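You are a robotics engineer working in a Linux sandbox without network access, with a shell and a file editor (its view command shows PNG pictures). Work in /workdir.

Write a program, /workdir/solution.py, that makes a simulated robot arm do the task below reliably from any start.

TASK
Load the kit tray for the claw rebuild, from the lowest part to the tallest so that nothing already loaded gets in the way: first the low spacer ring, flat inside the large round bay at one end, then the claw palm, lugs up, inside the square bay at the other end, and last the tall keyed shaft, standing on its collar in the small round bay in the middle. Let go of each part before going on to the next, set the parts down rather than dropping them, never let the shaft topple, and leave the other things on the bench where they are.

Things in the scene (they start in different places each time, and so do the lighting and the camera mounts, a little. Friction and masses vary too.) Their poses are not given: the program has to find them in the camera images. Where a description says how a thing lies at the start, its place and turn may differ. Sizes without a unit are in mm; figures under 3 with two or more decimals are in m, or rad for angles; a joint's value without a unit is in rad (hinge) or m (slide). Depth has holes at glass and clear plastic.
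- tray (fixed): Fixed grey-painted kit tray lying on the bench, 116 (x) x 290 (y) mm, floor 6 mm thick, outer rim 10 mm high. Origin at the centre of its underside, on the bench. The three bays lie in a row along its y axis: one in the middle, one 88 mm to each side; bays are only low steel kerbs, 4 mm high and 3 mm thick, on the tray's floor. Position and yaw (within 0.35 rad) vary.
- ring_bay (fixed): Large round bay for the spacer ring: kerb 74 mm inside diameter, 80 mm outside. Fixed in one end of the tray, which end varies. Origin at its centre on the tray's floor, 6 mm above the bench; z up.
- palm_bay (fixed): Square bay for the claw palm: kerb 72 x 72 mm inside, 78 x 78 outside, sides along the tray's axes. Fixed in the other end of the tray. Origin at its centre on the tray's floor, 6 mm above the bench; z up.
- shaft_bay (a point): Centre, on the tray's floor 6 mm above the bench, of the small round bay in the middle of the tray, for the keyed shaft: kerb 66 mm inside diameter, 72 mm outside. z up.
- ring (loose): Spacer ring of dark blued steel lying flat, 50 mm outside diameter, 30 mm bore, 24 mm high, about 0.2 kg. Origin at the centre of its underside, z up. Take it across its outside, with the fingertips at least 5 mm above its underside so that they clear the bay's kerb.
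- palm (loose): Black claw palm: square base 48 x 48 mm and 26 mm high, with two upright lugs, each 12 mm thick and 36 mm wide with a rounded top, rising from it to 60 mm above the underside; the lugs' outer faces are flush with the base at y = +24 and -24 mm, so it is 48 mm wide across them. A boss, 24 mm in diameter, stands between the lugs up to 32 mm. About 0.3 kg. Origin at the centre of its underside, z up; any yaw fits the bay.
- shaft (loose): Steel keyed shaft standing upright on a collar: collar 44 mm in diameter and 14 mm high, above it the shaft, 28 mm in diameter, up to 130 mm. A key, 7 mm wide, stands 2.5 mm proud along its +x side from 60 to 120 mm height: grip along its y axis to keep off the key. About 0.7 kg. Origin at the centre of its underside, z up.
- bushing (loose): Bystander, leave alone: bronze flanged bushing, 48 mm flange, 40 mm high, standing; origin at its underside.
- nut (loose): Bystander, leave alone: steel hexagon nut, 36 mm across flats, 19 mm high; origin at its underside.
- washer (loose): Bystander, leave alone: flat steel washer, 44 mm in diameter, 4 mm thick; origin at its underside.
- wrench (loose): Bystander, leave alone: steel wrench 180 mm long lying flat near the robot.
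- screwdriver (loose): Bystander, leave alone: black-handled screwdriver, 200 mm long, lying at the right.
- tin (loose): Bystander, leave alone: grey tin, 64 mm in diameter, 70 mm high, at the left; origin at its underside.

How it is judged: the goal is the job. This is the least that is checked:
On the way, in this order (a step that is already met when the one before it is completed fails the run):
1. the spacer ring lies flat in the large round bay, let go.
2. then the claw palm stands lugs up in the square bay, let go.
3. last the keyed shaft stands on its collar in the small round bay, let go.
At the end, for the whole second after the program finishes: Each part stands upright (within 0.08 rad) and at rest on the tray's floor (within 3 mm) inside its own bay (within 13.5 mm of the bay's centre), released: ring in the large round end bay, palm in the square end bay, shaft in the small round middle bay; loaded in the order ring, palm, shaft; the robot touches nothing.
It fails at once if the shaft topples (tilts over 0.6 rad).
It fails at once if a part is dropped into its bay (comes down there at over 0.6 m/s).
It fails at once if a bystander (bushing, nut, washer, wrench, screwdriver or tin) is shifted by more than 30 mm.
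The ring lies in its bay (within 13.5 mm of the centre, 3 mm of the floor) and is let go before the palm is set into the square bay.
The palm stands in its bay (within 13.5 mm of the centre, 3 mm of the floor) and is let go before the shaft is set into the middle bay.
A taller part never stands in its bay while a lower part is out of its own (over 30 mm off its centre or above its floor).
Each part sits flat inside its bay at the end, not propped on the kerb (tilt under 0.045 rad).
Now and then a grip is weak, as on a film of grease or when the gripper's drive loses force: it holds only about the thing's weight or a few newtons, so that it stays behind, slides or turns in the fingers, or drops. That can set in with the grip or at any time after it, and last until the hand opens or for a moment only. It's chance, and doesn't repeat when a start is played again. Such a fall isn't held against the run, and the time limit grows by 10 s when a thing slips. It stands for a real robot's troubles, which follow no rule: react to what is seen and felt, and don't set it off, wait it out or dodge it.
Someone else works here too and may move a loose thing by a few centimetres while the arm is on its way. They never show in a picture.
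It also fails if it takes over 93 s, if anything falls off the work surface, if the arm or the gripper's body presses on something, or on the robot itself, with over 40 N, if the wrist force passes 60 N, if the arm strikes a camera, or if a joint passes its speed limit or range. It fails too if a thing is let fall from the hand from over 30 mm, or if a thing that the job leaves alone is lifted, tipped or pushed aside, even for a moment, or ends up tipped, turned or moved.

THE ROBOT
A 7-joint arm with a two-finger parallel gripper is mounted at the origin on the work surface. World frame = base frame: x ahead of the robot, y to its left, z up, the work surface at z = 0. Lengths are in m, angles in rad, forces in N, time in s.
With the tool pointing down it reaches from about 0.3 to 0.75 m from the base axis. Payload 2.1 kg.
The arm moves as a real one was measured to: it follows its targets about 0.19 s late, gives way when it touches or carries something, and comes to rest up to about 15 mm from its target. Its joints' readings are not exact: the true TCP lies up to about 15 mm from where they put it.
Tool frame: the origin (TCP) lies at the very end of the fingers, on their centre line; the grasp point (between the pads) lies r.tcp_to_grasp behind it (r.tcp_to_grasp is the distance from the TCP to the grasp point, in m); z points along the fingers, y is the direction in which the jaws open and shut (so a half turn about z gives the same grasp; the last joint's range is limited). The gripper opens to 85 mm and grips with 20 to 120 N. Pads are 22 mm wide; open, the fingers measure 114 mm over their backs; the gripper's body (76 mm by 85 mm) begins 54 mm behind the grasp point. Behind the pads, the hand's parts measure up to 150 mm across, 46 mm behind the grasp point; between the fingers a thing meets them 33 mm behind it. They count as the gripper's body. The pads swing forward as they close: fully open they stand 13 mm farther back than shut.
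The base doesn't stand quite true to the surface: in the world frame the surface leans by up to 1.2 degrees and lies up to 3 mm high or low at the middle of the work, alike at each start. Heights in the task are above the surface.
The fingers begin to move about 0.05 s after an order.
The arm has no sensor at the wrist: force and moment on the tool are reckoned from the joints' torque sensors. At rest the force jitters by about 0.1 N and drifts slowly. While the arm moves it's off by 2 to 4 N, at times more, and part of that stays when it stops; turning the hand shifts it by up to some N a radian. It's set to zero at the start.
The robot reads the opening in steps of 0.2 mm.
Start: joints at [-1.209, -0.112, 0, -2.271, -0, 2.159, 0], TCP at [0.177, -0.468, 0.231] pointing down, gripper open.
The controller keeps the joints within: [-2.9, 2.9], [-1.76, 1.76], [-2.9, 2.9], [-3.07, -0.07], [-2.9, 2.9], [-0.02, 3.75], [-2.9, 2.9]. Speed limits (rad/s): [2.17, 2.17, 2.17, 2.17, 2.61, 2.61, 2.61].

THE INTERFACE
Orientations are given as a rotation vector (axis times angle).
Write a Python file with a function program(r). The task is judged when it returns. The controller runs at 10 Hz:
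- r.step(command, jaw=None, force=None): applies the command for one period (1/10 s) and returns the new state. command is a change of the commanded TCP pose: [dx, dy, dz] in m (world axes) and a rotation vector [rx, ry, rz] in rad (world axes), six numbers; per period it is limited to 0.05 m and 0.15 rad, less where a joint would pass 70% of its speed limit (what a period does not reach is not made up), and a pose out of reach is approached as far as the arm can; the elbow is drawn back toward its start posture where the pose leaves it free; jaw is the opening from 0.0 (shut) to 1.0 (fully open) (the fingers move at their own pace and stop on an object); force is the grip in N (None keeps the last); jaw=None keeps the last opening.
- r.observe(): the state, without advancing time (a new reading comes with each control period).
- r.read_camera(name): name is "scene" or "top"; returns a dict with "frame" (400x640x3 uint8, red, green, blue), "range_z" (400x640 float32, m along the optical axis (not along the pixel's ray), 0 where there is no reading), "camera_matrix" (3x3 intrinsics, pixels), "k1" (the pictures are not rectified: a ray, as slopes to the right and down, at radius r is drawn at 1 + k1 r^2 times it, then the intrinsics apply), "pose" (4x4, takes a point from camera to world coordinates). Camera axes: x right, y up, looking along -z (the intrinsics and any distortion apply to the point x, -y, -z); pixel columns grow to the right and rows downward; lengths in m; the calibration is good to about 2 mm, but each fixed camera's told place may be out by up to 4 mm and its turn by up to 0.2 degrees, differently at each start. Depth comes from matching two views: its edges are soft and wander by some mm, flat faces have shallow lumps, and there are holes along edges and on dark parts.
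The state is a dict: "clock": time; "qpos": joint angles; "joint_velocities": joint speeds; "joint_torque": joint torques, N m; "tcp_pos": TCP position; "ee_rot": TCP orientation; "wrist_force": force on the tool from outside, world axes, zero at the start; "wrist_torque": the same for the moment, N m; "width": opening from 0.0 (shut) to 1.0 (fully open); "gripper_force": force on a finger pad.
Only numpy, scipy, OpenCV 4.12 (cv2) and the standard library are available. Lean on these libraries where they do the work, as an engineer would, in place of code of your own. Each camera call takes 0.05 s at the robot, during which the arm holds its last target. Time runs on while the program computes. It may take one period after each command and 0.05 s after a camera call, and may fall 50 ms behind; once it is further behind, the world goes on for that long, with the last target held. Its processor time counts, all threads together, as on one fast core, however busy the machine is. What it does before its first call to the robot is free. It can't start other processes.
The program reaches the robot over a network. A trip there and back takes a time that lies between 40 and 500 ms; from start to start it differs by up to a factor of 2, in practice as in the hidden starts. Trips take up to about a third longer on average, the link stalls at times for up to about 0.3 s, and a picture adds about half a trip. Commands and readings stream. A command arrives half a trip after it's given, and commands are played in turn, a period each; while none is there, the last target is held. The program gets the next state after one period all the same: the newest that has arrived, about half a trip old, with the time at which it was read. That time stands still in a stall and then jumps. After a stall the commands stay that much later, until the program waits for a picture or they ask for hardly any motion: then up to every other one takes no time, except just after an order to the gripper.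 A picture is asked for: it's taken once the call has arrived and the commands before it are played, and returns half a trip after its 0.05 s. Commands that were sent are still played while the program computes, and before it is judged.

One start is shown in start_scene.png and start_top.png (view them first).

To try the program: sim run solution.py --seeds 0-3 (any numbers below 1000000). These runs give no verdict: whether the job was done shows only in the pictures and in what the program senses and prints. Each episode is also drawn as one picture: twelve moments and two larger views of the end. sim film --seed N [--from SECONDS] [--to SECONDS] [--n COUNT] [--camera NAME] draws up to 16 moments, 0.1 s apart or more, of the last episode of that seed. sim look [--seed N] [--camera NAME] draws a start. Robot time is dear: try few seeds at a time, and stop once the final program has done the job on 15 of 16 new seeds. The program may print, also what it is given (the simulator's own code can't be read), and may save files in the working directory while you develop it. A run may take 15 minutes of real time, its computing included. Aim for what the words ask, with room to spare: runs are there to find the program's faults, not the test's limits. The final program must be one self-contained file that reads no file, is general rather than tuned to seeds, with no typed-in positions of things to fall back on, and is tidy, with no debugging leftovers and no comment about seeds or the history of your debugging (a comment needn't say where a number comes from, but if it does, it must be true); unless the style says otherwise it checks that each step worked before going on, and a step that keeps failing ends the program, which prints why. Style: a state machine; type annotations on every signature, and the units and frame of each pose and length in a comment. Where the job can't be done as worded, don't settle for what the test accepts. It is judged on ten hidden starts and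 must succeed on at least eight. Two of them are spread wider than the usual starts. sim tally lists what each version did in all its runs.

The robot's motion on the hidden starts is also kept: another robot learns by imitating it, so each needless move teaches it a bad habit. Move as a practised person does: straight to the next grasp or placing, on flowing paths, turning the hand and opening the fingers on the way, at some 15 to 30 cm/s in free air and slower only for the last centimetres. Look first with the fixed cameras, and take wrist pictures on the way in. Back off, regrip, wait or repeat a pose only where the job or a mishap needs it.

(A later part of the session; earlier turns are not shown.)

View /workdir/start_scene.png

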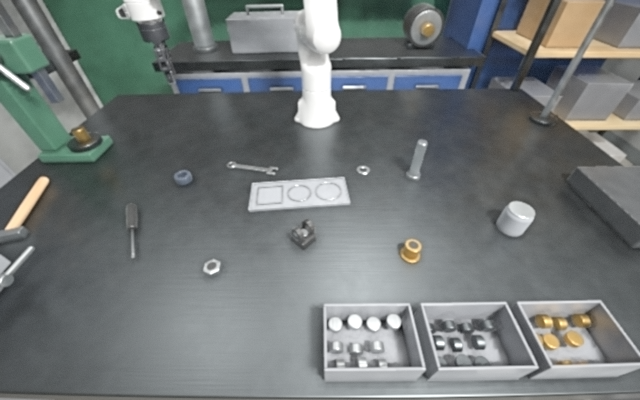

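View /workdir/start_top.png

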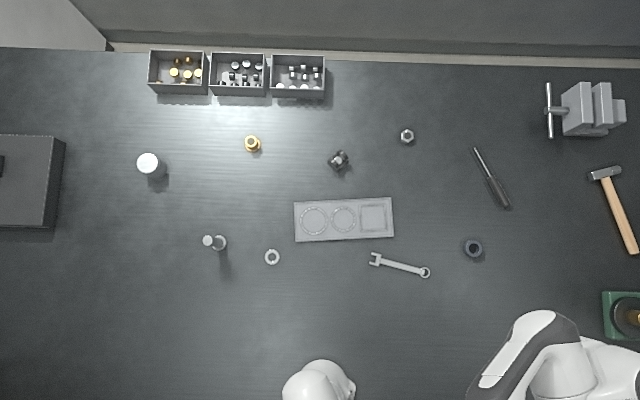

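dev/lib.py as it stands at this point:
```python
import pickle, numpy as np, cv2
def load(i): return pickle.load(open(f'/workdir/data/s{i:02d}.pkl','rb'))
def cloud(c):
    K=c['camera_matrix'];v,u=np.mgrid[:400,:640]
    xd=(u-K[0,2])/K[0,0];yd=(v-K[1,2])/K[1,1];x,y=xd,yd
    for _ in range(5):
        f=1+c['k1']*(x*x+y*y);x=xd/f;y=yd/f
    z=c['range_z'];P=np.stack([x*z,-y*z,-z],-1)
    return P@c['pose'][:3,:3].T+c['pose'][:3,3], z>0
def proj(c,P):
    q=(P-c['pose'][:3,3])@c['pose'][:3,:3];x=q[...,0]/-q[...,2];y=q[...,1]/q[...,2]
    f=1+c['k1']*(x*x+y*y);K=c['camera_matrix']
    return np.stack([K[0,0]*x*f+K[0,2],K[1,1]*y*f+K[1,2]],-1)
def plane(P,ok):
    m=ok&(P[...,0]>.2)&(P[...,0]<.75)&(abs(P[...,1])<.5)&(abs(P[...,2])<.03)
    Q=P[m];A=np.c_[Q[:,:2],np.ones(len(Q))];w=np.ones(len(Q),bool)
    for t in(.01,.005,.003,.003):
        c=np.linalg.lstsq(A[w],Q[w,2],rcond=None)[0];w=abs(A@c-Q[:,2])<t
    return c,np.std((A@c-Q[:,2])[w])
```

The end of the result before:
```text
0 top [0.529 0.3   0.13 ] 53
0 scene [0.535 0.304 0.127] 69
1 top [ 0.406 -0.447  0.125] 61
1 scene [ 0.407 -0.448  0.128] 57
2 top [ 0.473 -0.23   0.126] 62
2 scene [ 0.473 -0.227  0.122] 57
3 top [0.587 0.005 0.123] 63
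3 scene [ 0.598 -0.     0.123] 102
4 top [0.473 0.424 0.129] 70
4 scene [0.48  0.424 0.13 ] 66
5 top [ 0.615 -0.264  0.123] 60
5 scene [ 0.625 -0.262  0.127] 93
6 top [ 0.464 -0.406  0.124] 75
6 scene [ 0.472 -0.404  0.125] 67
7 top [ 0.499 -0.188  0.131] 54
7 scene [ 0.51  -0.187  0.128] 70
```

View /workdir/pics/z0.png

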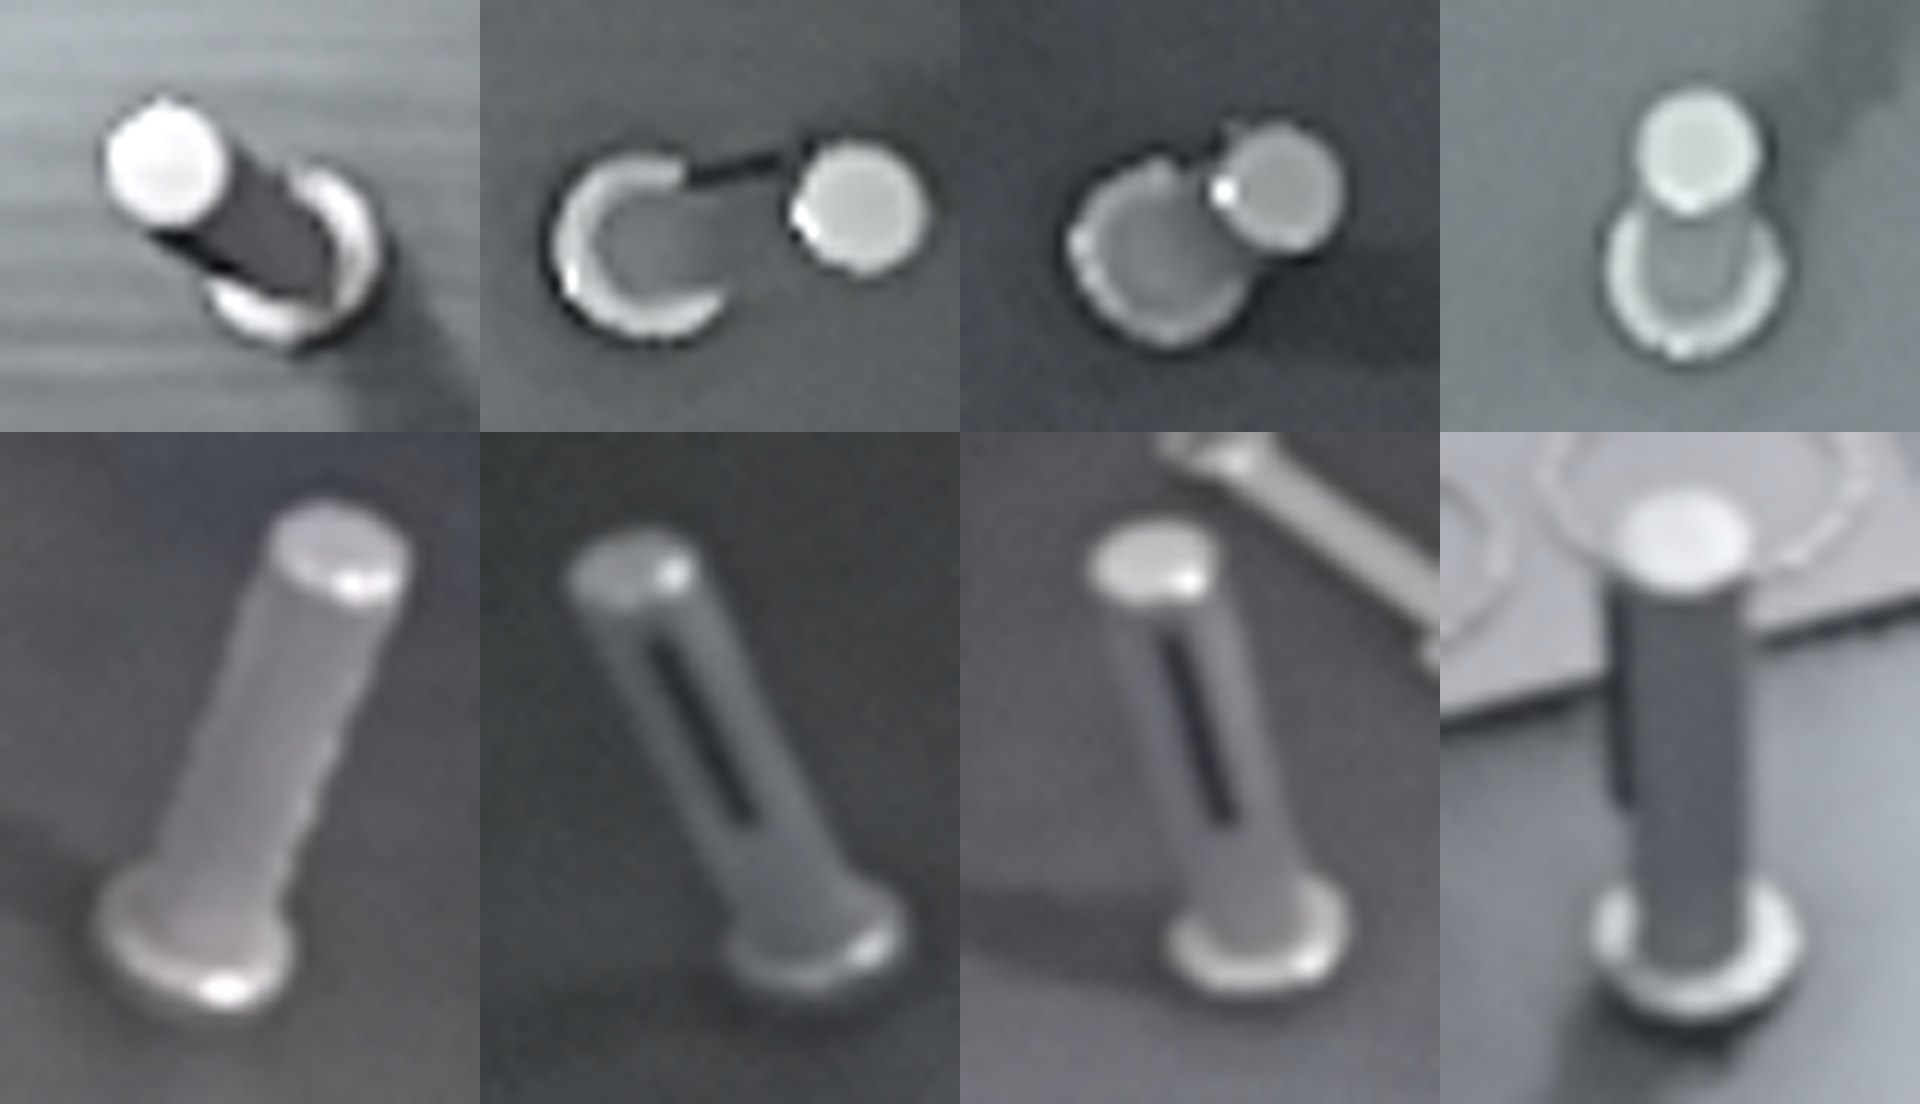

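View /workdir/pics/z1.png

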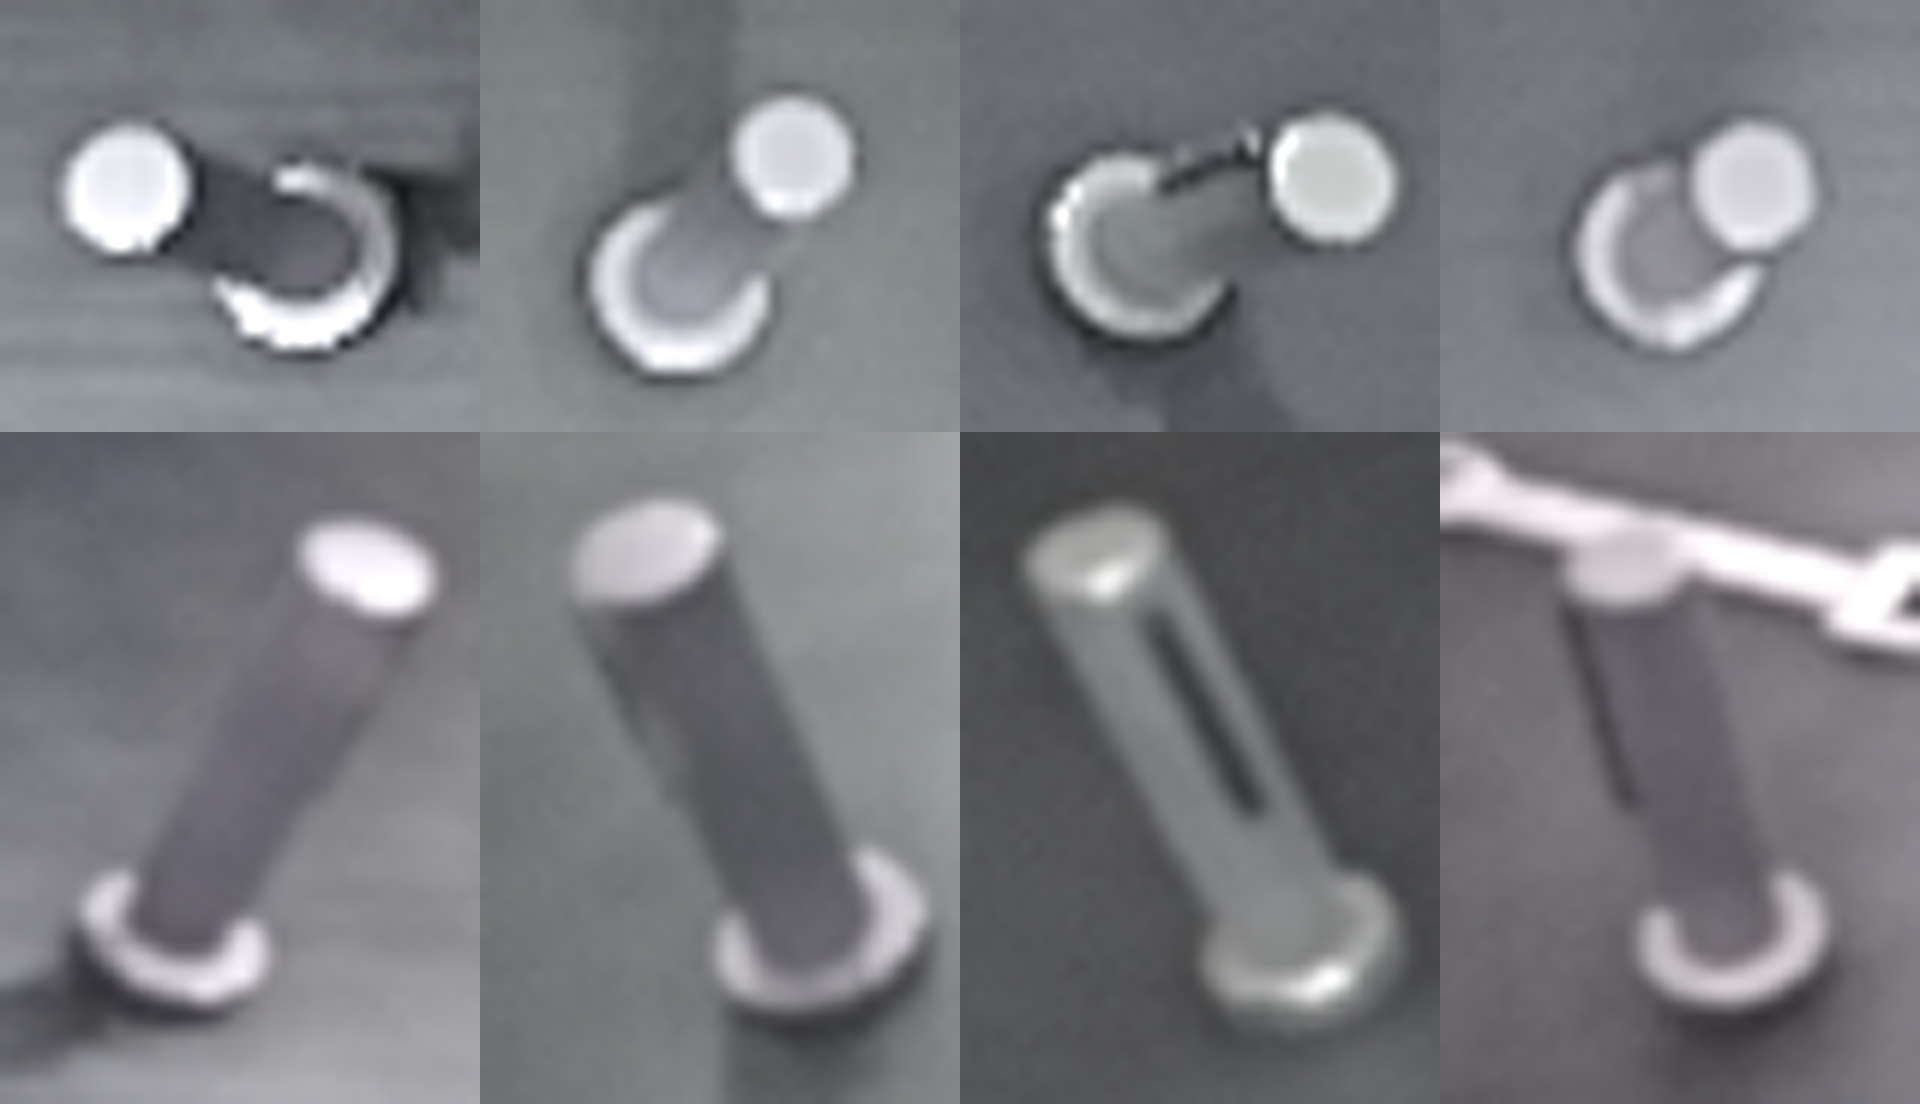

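```bash
cd /workdir; cat > dev/explore.py <<'E'
import pickle, numpy as np
from scipy.spatial.transform import Rotation as R
def down(y): return R.from_rotvec([0,0,y])*R.from_rotvec([np.pi,0,0])
def program(r):
    s=r.observe();log=[];shots=[]
    c0={n:r.read_camera(n) for n in('top','scene')}
    cp=s['tcp_pos'].copy();cr=R.from_rotvec(s['ee_rot'])
    def step(p,q,jaw=None):
        nonlocal cp,cr
        s=r.step(np.r_[p-cp,(q*cr.inv()).as_rotvec()],jaw=jaw);cp,cr=p,q
        log.append((p.copy(),q.as_rotvec(),jaw,s));return s
    def go(p,yaw,jaw=None,hold=8):
        p=np.array(p);p0,r0=cp.copy(),cr;dv=(down(yaw)*r0.inv()).as_rotvec()
        n=int(max(np.linalg.norm(p-p0)/.2,np.linalg.norm(dv)/.7,.8)*10)+1
        for k in range(1,n+1):
            u=(1-np.cos(np.pi*k/n))/2
            step(p0+(p-p0)*u,R.from_rotvec(dv*u)*r0,jaw)
        for k in range(hold): s=step(cp,cr)
        sh={n:r.read_camera(n) for n in('scene','top')};sh['obs']=step(cp,cr);shots.append(sh)
        s=sh['obs'];print(p,yaw,((s['tcp_pos']-p)*1e3).round(1),((R.from_rotvec(s['ee_rot'])*cr.inv()).as_rotvec()).round(3),s['wrist_force'].round(1),round(s['width'],3),s['clock'])
    go([.45,-.35,.17],0);go([.6,-.1,.17],.8);go([.6,-.1,.17],1.57);go([.5,.1,.17],0,48/85);go([.45,.4,.17],0,1.);go([.65,.2,.17],-.8);go([.45,0,.17],0,28/85);go([.45,0,.10],0,1.)
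    pickle.dump((c0,log,shots),open('data/ex_%d.pkl'%int(abs(c0['top']['pose'][0,3])*1e5),'wb'))
E
sim run dev/explore.py --seeds 0-1; ls data pics
```

```text
seed 0: ran (23.78 s)
  peaks (forces smoothed over 0.04 s; joint_speed as a share of its limit): {'wrist_N': 1.11, 'joint_speed': 0.5}
  printed:
    [ 0.45 -0.35  0.17] 0 [-3.6  6.   0.7] [ 0.009  0.005 -0.015] [-7.8 -3.3 -1.1] 1.001 3.3
    [ 0.6  -0.1   0.17] 0.8 [-0.   0.2 -1.5] [-0.008 -0.017 -0.011] [-9.3 -9.4 -0.7] 1.001 6.0
    [ 0.6  -0.1   0.17] 1.57 [-0.2 -1.6 -2.5] [-0.016 -0.014 -0.009] [ -5.  -13.6  -0.7] 1.001 8.3833
    [0.5  0.1  0.17] 0 [ 3.6 -3.5 -2.6] [-0.015  0.018  0.017] [-9.2 -3.5 -1.3] 0.565 11.8833
    [0.45 0.4  0.17] 0 [ 0.9 -1.7 -1.3] [ 0.014 -0.01   0.005] [-9.3 -3.2 -0.4] 1.001 14.675
    [0.65 0.2  0.17] -0.8 [-0.4 -2.8 -0.7] [-0.003 -0.017  0.014] [-3.4 -0.4 -1. ] 1.001 17.4333
    [0.45 0.   0.17] 0 [ 2.   2.6 -1.6] [ 0.006  0.021 -0.016] [-8.6 -2.3 -0.2] 0.33 20.125
    [0.45 0.   0.1 ] 0 [-2.   0.4  0.3] [-0.004  0.015 -0.011] [-9.1 -2.   0.3] 1.001 22.15
seed 1: ran (23.67 s)
  peaks (forces smoothed over 0.04 s; joint_speed as a share of its limit): {'wrist_N': 1.53, 'joint_speed': 0.5}
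  printed:
    [ 0.45 -0.35  0.17] 0 [-3.6  6.   0.7] [ 0.009  0.005 -0.015] [ 1.6  7.2 -0.6] 1.001 3.275
    [ 0.6  -0.1   0.17] 0.8 [-0.   0.2 -1.4] [-0.008 -0.017 -0.011] [-1.4  9.6  1. ] 1.001 5.9917
    [ 0.6  -0.1   0.17] 1.57 [-0.2 -1.6 -2.5] [-0.016 -0.014 -0.009] [-4.1  9.5  1.1] 1.001 8.3917
    [0.5  0.1  0.17] 0 [ 3.6 -3.4 -2.6] [-0.015  0.018  0.017] [ 3.2  6.3 -0.7] 0.565 11.9
    [0.45 0.4  0.17] 0 [ 0.8 -1.6 -1.3] [ 0.014 -0.01   0.005] [ 1.9  7.1 -0.6] 1.001 14.7083
    [0.65 0.2  0.17] -0.8 [-0.4 -2.8 -0.8] [-0.003 -0.017  0.014] [1.1 2.7 0.5] 1.001 17.475
    [0.45 0.   0.17] 0 [ 2.   2.6 -1.6] [ 0.006  0.021 -0.016] [ 3.   5.3 -0.8] 0.33 20.1833
    [0.45 0.   0.1 ] 0 [-2.1  0.4  0.2] [-0.004  0.015 -0.011] [2.2 6.5 0.8] 1.001 22.2917
seed 0 drawn, picture: /workdir/pics/film_10_0.png
seed 1 drawn, picture: /workdir/pics/film_10_1.png
2 run
data:
ex_31222.pkl
ex_32723.pkl
s00.pkl
s01.pkl
s02.pkl
s03.pkl
s04.pkl
s05.pkl
s06.pkl
s07.pkl

pics:
all.png
film_10_0.png
film_10_1.png
v0.png
v1.png
v2.png
v3.png
v4.png
v5.png
v6.png
v7.png
z0.png
z1.png
```

```bash
cd /workdir/dev; cat > v3.py <<'E'
from lib import *
from scipy.spatial.transform import Rotation as R
np.set_printoptions(suppress=True,linewidth=150)
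c0,log,shots=pickle.load(open('../data/ex_32723.pkl','rb'))
for p,q,j,s in log[:62]: print(round(s['clock'],2),(p*1e3).round(0),((s['tcp_pos']-p)*1e3).round(1),s['wrist_force'].round(1))
cols=[]
for sh in shots:
    c=sh['scene'];s=sh['obs'];P,ok=cloud(c)
    u,v=proj(c,s['tcp_pos']+[0,0,.06]).astype(int)
    a=cv2.resize(np.pad(c['frame'],((50,50),(0,0),(0,0)))[v:v+100,u-40:u+40,::-1],(240,300),interpolation=cv2.INTER_CUBIC)
    Q=R.from_rotvec(s['ee_rot']).inv().apply(P[ok]-s['tcp_pos']);Q=Q[(abs(Q[:,:2])<.08).all(1)&(Q[:,2]<.03)&(Q[:,2]>-.2)]
    ims=[a]
    for ax in(1,0):
        im=np.full((345,240,3),255,'u1')
        for g in range(-8,9,2): cv2.line(im,(120+g*15,0),(120+g*15,345),(210,210,210) if g else (0,0,255))
        for g in range(0,21,2): cv2.line(im,(0,300-g*15),(240,300-g*15),(210,210,210) if g else (0,0,255))
        for q in Q: cv2.circle(im,(int(120+q[ax]*1500),int(300+q[2]*1500)),1,(0,0,0),-1)
        ims.append(im)
    cols.append(np.vstack(ims))
cv2.imwrite('../pics/h.png',np.hstack(cols))
E
python3 v3.py
```

View /workdir/pics/h.png

View /workdir/pics/film_10_0.png

```text
0.36 [ 179. -467.  232.] [-2.1 -0.9  0.5] [-0.  -0.6  0. ]
0.46 [ 186. -464.  230.] [-8.2 -3.6  1.9] [-0.2 -0.4  0.1]
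0.57 [ 196. -460.  228.] [-17.7  -7.7   4.2] [-0.5 -0.6 -0.4]
0.67 [ 209. -454.  225.] [-28.7 -12.5   7.2] [-1.  -0.5 -0.1]
0.77 [ 226. -447.  221.] [-39.2 -17.1  10.8] [-1.8  0.3 -0.1]
0.86 [ 246. -438.  217.] [-49.5 -20.9  14. ] [-1.1 -1.3  0.1]
0.96 [ 267. -429.  212.] [-57.3 -23.   16.5] [-1.9  0.4 -0.6]
1.07 [ 290. -419.  206.] [-61.5 -24.2  18. ] [-2.5 -0.3 -0. ]
1.16 [ 314. -409.  201.] [-66.8 -26.2  19.5] [-3.3 -0.6  0.4]
1.26 [ 337. -399.  196.] [-68.9 -26.2  19.6] [-3.2 -0.3  0.7]
1.36 [ 360. -389.  190.] [-69.7 -24.6  18.6] [-4.8  0.1 -0.4]
1.47 [ 382. -379.  186.] [-66.9 -20.5  16.7] [-5.2 -0.1 -0.3]
1.57 [ 401. -371.  181.] [-63.7 -17.1  15.8] [-6.7 -0.2 -0.9]
1.67 [ 418. -364.  177.] [-58.2 -13.4  15.1] [-6.9  0.5 -1.1]
1.77 [ 432. -358.  174.] [-51.   -9.4  13.9] [-6.5 -1.1 -1.5]
1.87 [ 442. -354.  172.] [-42.5  -5.5  12.1] [-7.4 -0.9 -1.1]
1.97 [ 448. -351.  170.] [-32.8  -1.3   9.6] [-7.1 -1.2 -0.6]
2.06 [ 450. -350.  170.] [-23.1   2.6   6.9] [-7.9 -2.6 -1.2]
2.17 [ 450. -350.  170.] [-12.7   6.3   3.9] [-7.8 -2.2 -1.2]
2.27 [ 450. -350.  170.] [-6.6  8.2  1.9] [-9.5 -3.  -0.2]
2.37 [ 450. -350.  170.] [-3.5  8.8  0.9] [-8.8 -3.3 -1.6]
2.46 [ 450. -350.  170.] [-2.8  8.3  0.6] [-8.7 -3.1 -1.1]
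2.57 [ 450. -350.  170.] [-3.1  7.2  0.8] [-8.4 -3.5 -0.9]
2.66 [ 450. -350.  170.] [-3.4  6.6  0.9] [-8.3 -3.3 -0.8]
2.76 [ 450. -350.  170.] [-3.5  6.2  0.9] [-8.4 -3.4 -1.2]
2.86 [ 450. -350.  170.] [-3.6  6.1  0.8] [-8.5 -3.3 -0.9]
3.3 [ 450. -350.  170.] [-3.6  6.   0.7] [-7.8 -3.3 -1.1]
3.39 [ 452. -347.  170.] [-5.3  3.3  0.7] [-7.8 -3.3 -0.9]
3.5 [ 456. -339.  170.] [-10.1  -4.9   0.7] [-8.4 -3.2 -0.8]
3.59 [ 464. -326.  170.] [-17.1 -16.8   0.6] [-8.9 -3.3 -1.1]
3.7 [ 475. -309.  170.] [-23.8 -29.3   0.6] [-9.4 -4.1 -1. ]
3.79 [ 488. -288.  170.] [-30.4 -42.2   0.6] [-9.6 -5.2 -0.4]
3.89 [ 502. -264.  170.] [-34.6 -51.6   0.7] [-9.3 -4.8 -0.4]
4.0 [ 517. -238.  170.] [-35.9 -55.4   1. ] [-10.1  -4.3  -0.3]
4.1 [ 533. -212.  170.] [-37.4 -57.    1.2] [-9.5 -6.1 -0.6]
4.2 [ 548. -186.  170.] [-38.8 -55.7   1.4] [-9.7 -5.4 -0. ]
4.29 [ 562. -163.  170.] [-40.2 -54.6   1.7] [-9.8 -6.1 -0.9]
4.39 [ 575. -141.  170.] [-38.5 -49.3   2.2] [-10.   -6.5  -0.8]
4.49 [ 586. -124.  170.] [-34.6 -42.2   2.6] [-9.3 -7.4 -0.1]
4.59 [ 594. -111.  170.] [-29.  -33.1   2.6] [-10.1  -7.5  -0.5]
4.7 [ 598. -103.  170.] [-21.1 -21.2   2.1] [-9.5 -7.3  0.3]
4.8 [ 600. -100.  170.] [-13.3 -10.2   1.4] [-9.9 -8.  -1. ]
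4.89 [ 600. -100.  170.] [-6.9 -1.1  0.7] [-9.4 -7.8 -1.3]
4.99 [ 600. -100.  170.] [-2.6  4.9 -0. ] [-9.7 -8.8 -1.1]
5.09 [ 600. -100.  170.] [-0.7  6.2 -0.5] [-9.6 -9.2 -0.7]
5.19 [ 600. -100.  170.] [-0.3  4.6 -0.7] [-10.4 -10.3   0.1]
5.3 [ 600. -100.  170.] [-0.3  2.5 -0.8] [-9.6 -9.5 -0.7]
5.4 [ 600. -100.  170.] [-0.3  1.4 -0.9] [-9.8 -9.2 -0.8]
5.5 [ 600. -100.  170.] [-0.3  0.9 -1. ] [-9.8 -9.6 -0.9]
5.59 [ 600. -100.  170.] [-0.2  0.8 -1.2] [-10.1  -9.6  -0.8]
6.0 [ 600. -100.  170.] [-0.   0.2 -1.5] [-9.3 -9.4 -0.7]
6.09 [ 600. -100.  170.] [-0.   0.1 -1.4] [-9.4 -9.3 -1.1]
6.19 [ 600. -100.  170.] [-0.1 -0.4 -1.5] [-9.3 -9.5 -1.1]
6.29 [ 600. -100.  170.] [-0.1 -0.7 -1.6] [-9.1 -9.4 -1.1]
6.39 [ 600. -100.  170.] [-0.1 -0.8 -1.6] [-8.8 -9.8 -0.7]
6.49 [ 600. -100.  170.] [-0.  -0.7 -1.6] [-9.4 -9.8 -0.1]
6.6 [ 600. -100.  170.] [-0.  -0.6 -1.7] [ -9.2 -10.7  -0.2]
6.69 [ 600. -100.  170.] [-0.  -0.6 -1.7] [ -8.7 -10.   -1. ]
6.8 [ 600. -100.  170.] [-0.  -0.6 -1.7] [ -9.8 -11.1  -0.9]
6.9 [ 600. -100.  170.] [ 0.  -0.6 -1.6] [ -8.4 -12.1   1.1]
6.99 [ 600. -100.  170.] [ 0.  -0.6 -1.7] [ -8.1 -12.6  -1.2]
7.09 [ 600. -100.  170.] [-0.  -0.6 -1.7] [ -8.  -12.5  -0.7]
```

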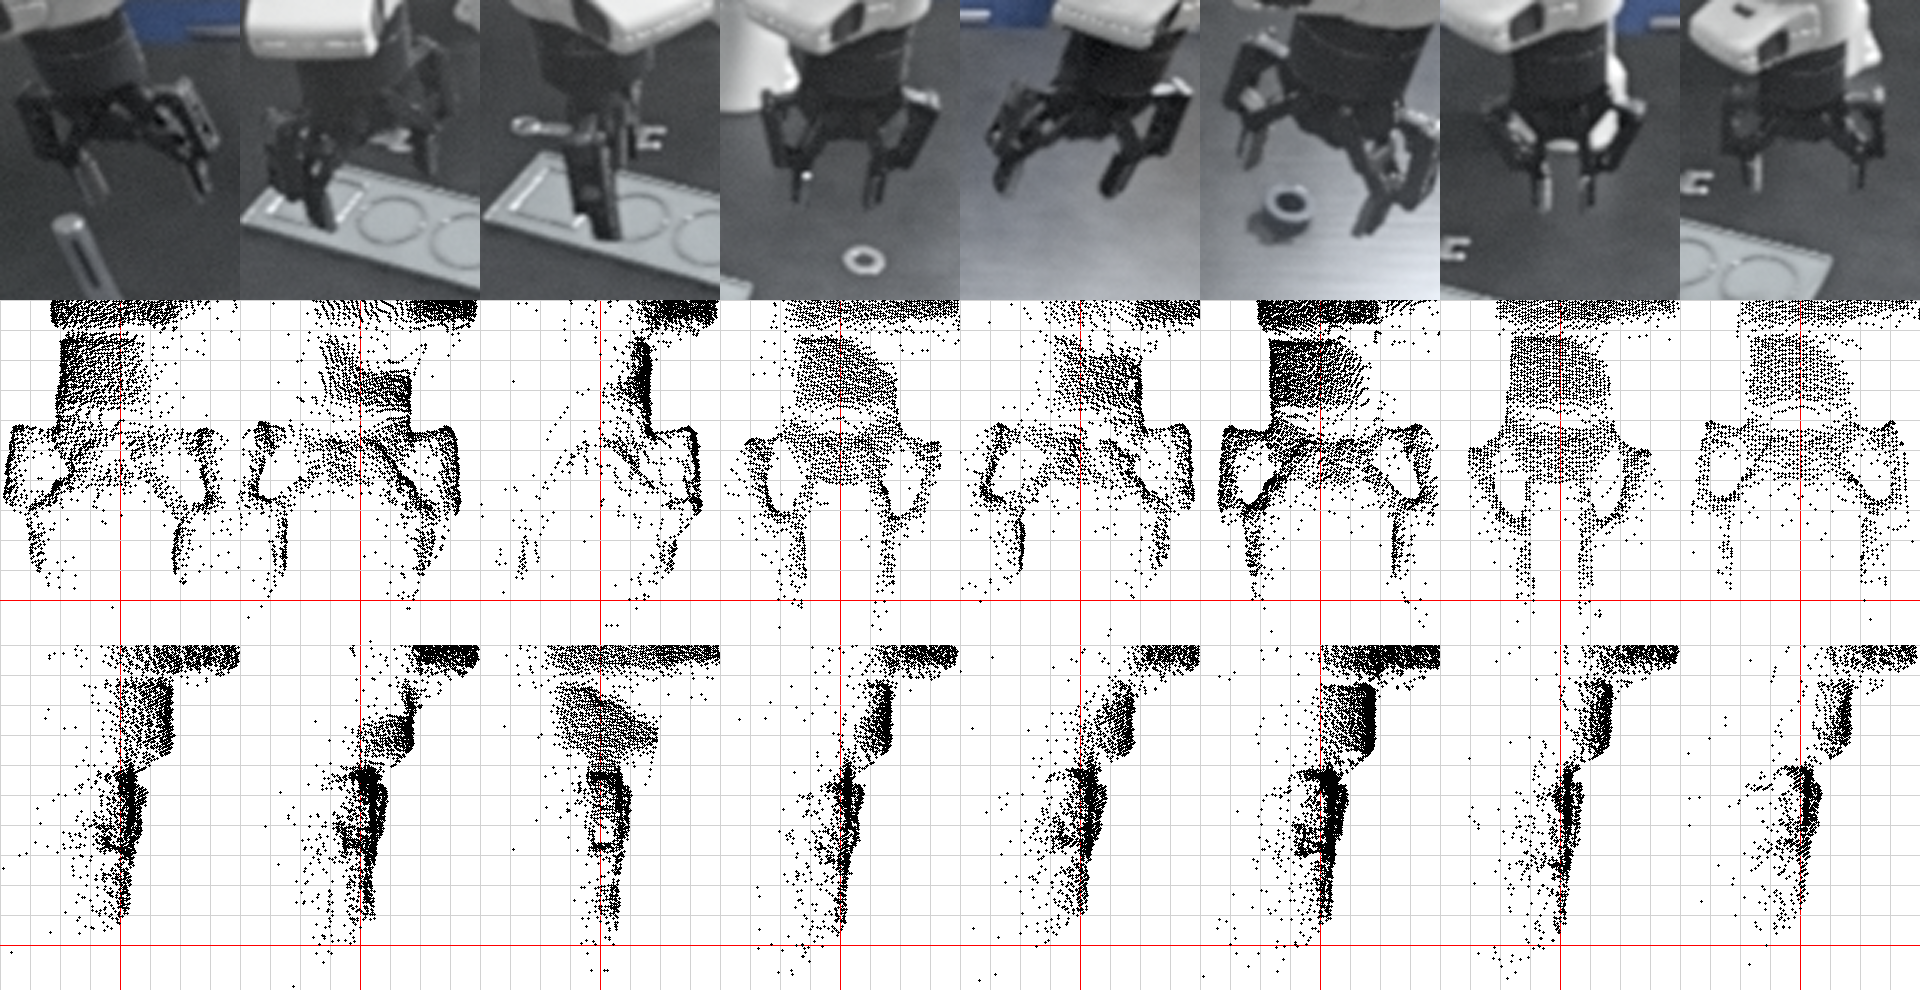

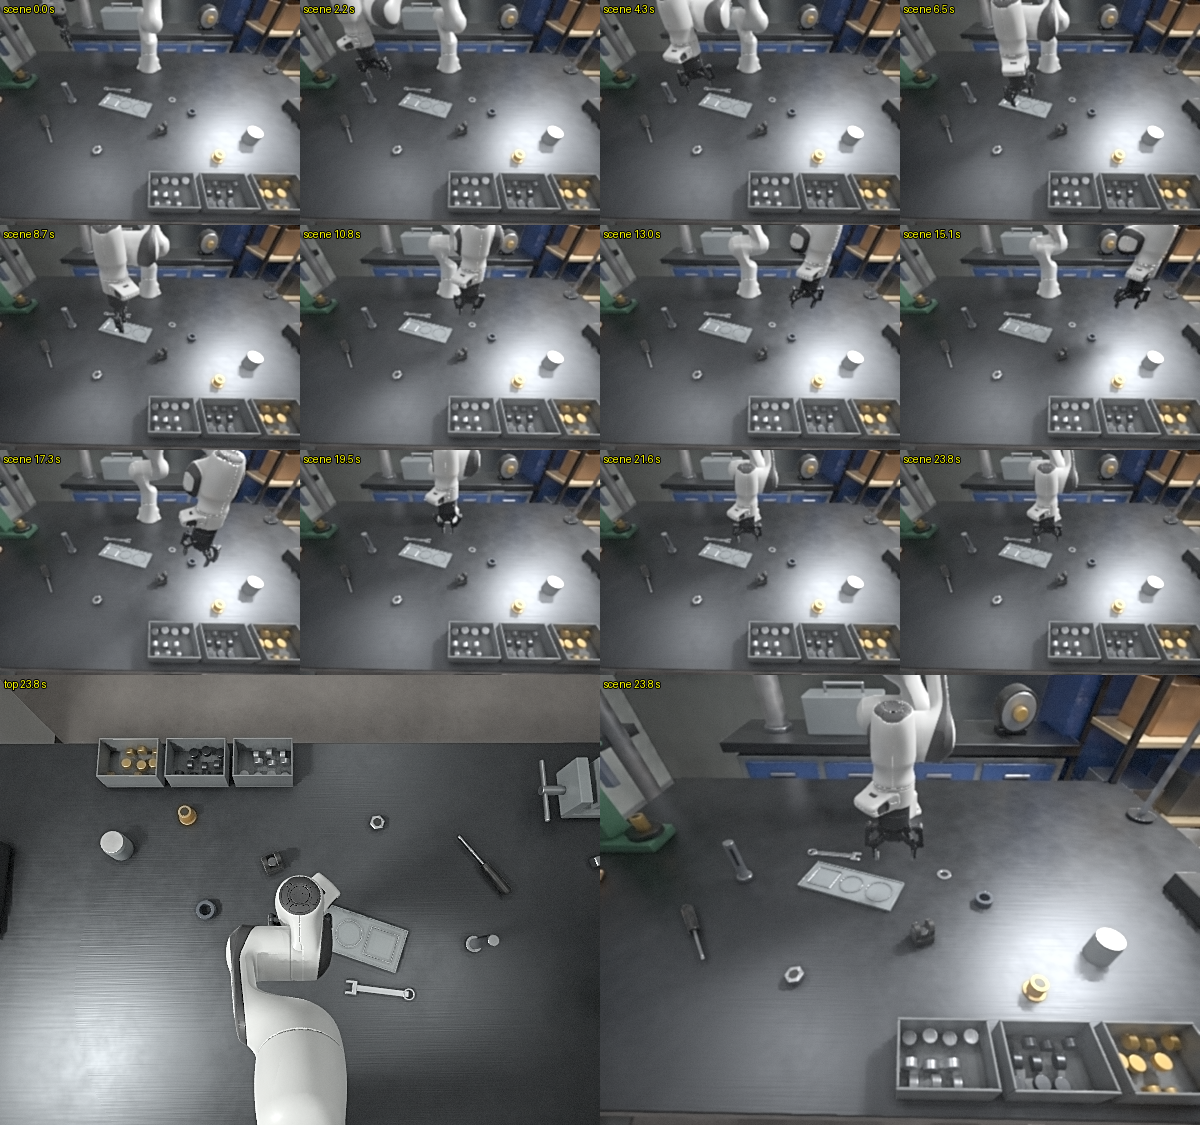

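```bash
cd /workdir/dev; cat > hm.py <<'E'
from lib import *
from scipy.spatial.transform import Rotation as R
from scipy.optimize import least_squares
np.set_printoptions(suppress=True,linewidth=150,precision=1)
def both(a,b): return np.hypot(np.maximum(a,0),np.maximum(b,0))+np.minimum(np.maximum(a,b),0)
def seg(y,z,a,b):
    d=np.subtract(b,a);t=np.clip(((y-a[0])*d[0]+(z-a[1])*d[1])/(d@d),0,1);return np.hypot(y-a[0]-t*d[0],z-a[1]-t*d[1])
names='rb zb hx hy hz kx kr dx dr cx cr px pt fx fr'.split()
g0=np.array([37.5,124,14,38,78,19,6,10,6,13,6,11,13,13,6.])
def sdf(Q,w,g):
    rb,zb,hx,hy,hz,kx,kr,dx,dr,cx,cr,px,pt,fx,fr=g
    x,y,z=abs(Q[:,0]),abs(Q[:,1]),-Q[:,2]
    dy=w/2-5.5;dz=np.sqrt(57.5**2-dy*dy);a=np.arctan2(37,44)-np.arctan2(dy,dz)
    k=np.array([13.2+dy,101.7-dz]);o=k+[18,6.5];e=np.array([30.6,107.7])+31.7*np.array([np.cos(a-.119),-np.sin(a-.119)])
    tip=57.2-dz
    return np.min([both(np.hypot(x,y)-rb,abs(z-(zb+180)/2)-(180-zb)/2),
      both(x-hx,both(y-hy,abs(z-(hz+130)/2)-(130-hz)/2)),
      both(x-kx,seg(y,z,(13.2,101.7),k)-kr),both(x-dx,seg(y,z,(30.6,107.7),e)-dr),both(x-cx,seg(y,z,e,o)-cr),
      both(x-fx,seg(y,z,k,o)-fr),
      both(x-px,both(abs(y-w/2-pt/2)-pt/2,abs(z-tip-22)-22))],0)
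S=[]
for f in('32723','31222'):
  c0,log,shots=pickle.load(open(f'../data/ex_{f}.pkl','rb'))
  for sh in shots:
    c=sh['scene'];s=sh['obs'];P,ok=cloud(c);z=c['range_z']
    k=np.ones((3,3),'u1');ok&=(cv2.dilate(z,k)-cv2.erode(np.where(ok,z,9).astype('f4'),k))<.025
    rot=R.from_rotvec(s['ee_rot']);Q=rot.inv().apply(P[ok]-s['tcp_pos'])*1e3;Q=Q[(abs(Q[:,:2])<90).all(1)&(Q[:,2]<10)&(Q[:,2]>-165)]
    S.append((Q,s['width']*85,rot))
def res(p): return np.concatenate([sdf(Q-rot.inv().apply(p[15+3*i:18+3*i]),w,p[:15]) for i,(Q,w,rot) in enumerate(S)])
def fit(Q,w,rot,g): return least_squares(lambda t:sdf(Q-rot.inv().apply(t),w,g),np.zeros(3),loss='cauchy',f_scale=2).x
T=np.array([fit(*s,g0) for s in S]);print(np.c_[T[:8],T[8:]])
p=least_squares(res,np.r_[g0,T.ravel()],loss='cauchy',f_scale=2,max_nfev=30).x
print(dict(zip(names,p[:15].round(1))));T=p[15:].reshape(-1,3);print(np.c_[T[:8],T[8:]],np.median(abs(res(p))),[len(s[0]) for s in S])
im=np.full((800,1600,3),255,'u1')
for i,(Q,w,rot) in enumerate(S):
    if w<80: continue
    q=Q-rot.inv().apply(T[i]);d=sdf(q,w,p[:15])
    for a,e in zip(q,d):
        col=(0,0,255) if e>2.5 else (255,0,0) if e<-2.5 else (0,0,0)
        cv2.circle(im,(int(400+a[1]*4),int(720+a[2]*4)),1,col,-1);cv2.circle(im,(int(1200+a[0]*4),int(720+a[2]*4)),1,col,-1)
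cv2.line(im,(0,720),(1600,720),(0,200,0));cv2.imwrite('../pics/h.png',im)
E
python3 hm.py
```

View /workdir/pics/h.png

```text
[[ -5.2   3.6  -3.4  -5.5   2.9 -12.6]
 [ -6.4   1.1  -3.2  -6.6   2.  -11.5]
 [ -5.3   0.5  -3.9  -6.1   1.5  -2.6]
 [ -6.7  -1.3  -1.7  -7.    0.4  -1. ]
 [ -4.9  -3.   -1.4  -7.1  -0.6 -10.2]
 [ -5.9  -0.9  -3.4  -6.3   1.7 -11.3]
 [ -6.5   0.8  -2.2  -6.9   1.4  -1.8]
 [ -7.2   0.7  -1.3  -6.9   0.7   0.1]]
{'rb': np.float64(37.9), 'zb': np.float64(127.8), 'hx': np.float64(11.1), 'hy': np.float64(37.8), 'hz': np.float64(71.7), 'kx': np.float64(18.4), 'kr': np.float64(4.2), 'dx': np.float64(5.2), 'dr': np.float64(4.4), 'cx': np.float64(11.9), 'cr': np.float64(5.4), 'px': np.float64(8.7), 'pt': np.float64(11.0), 'fx': np.float64(6.6), 'fr': np.float64(5.5)}
[[ -4.3   3.6  -1.1  -4.4   2.6 -10.4]
 [ -5.8   1.8  -0.7  -6.    3.   -9. ]
 [ -5.4   1.6  -2.1  -5.7   2.5  -9.8]
 [ -5.7  -1.7   0.5  -6.8  -0.2  -7.9]
 [ -4.2  -3.1   0.4  -6.1  -0.5  -9.1]
 [ -5.6  -1.6  -1.4  -6.1   1.1  -9. ]
 [ -5.6   0.8   1.1  -6.4   1.8  -8. ]
 [ -6.1   0.5   0.9  -6.6   2.   -8.1]] 0.9004436720920781 [1556, 1650, 1120, 1328, 1435, 2240, 1116, 903, 1893, 1741, 1332, 1420, 1632, 2436, 1258, 944]
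```

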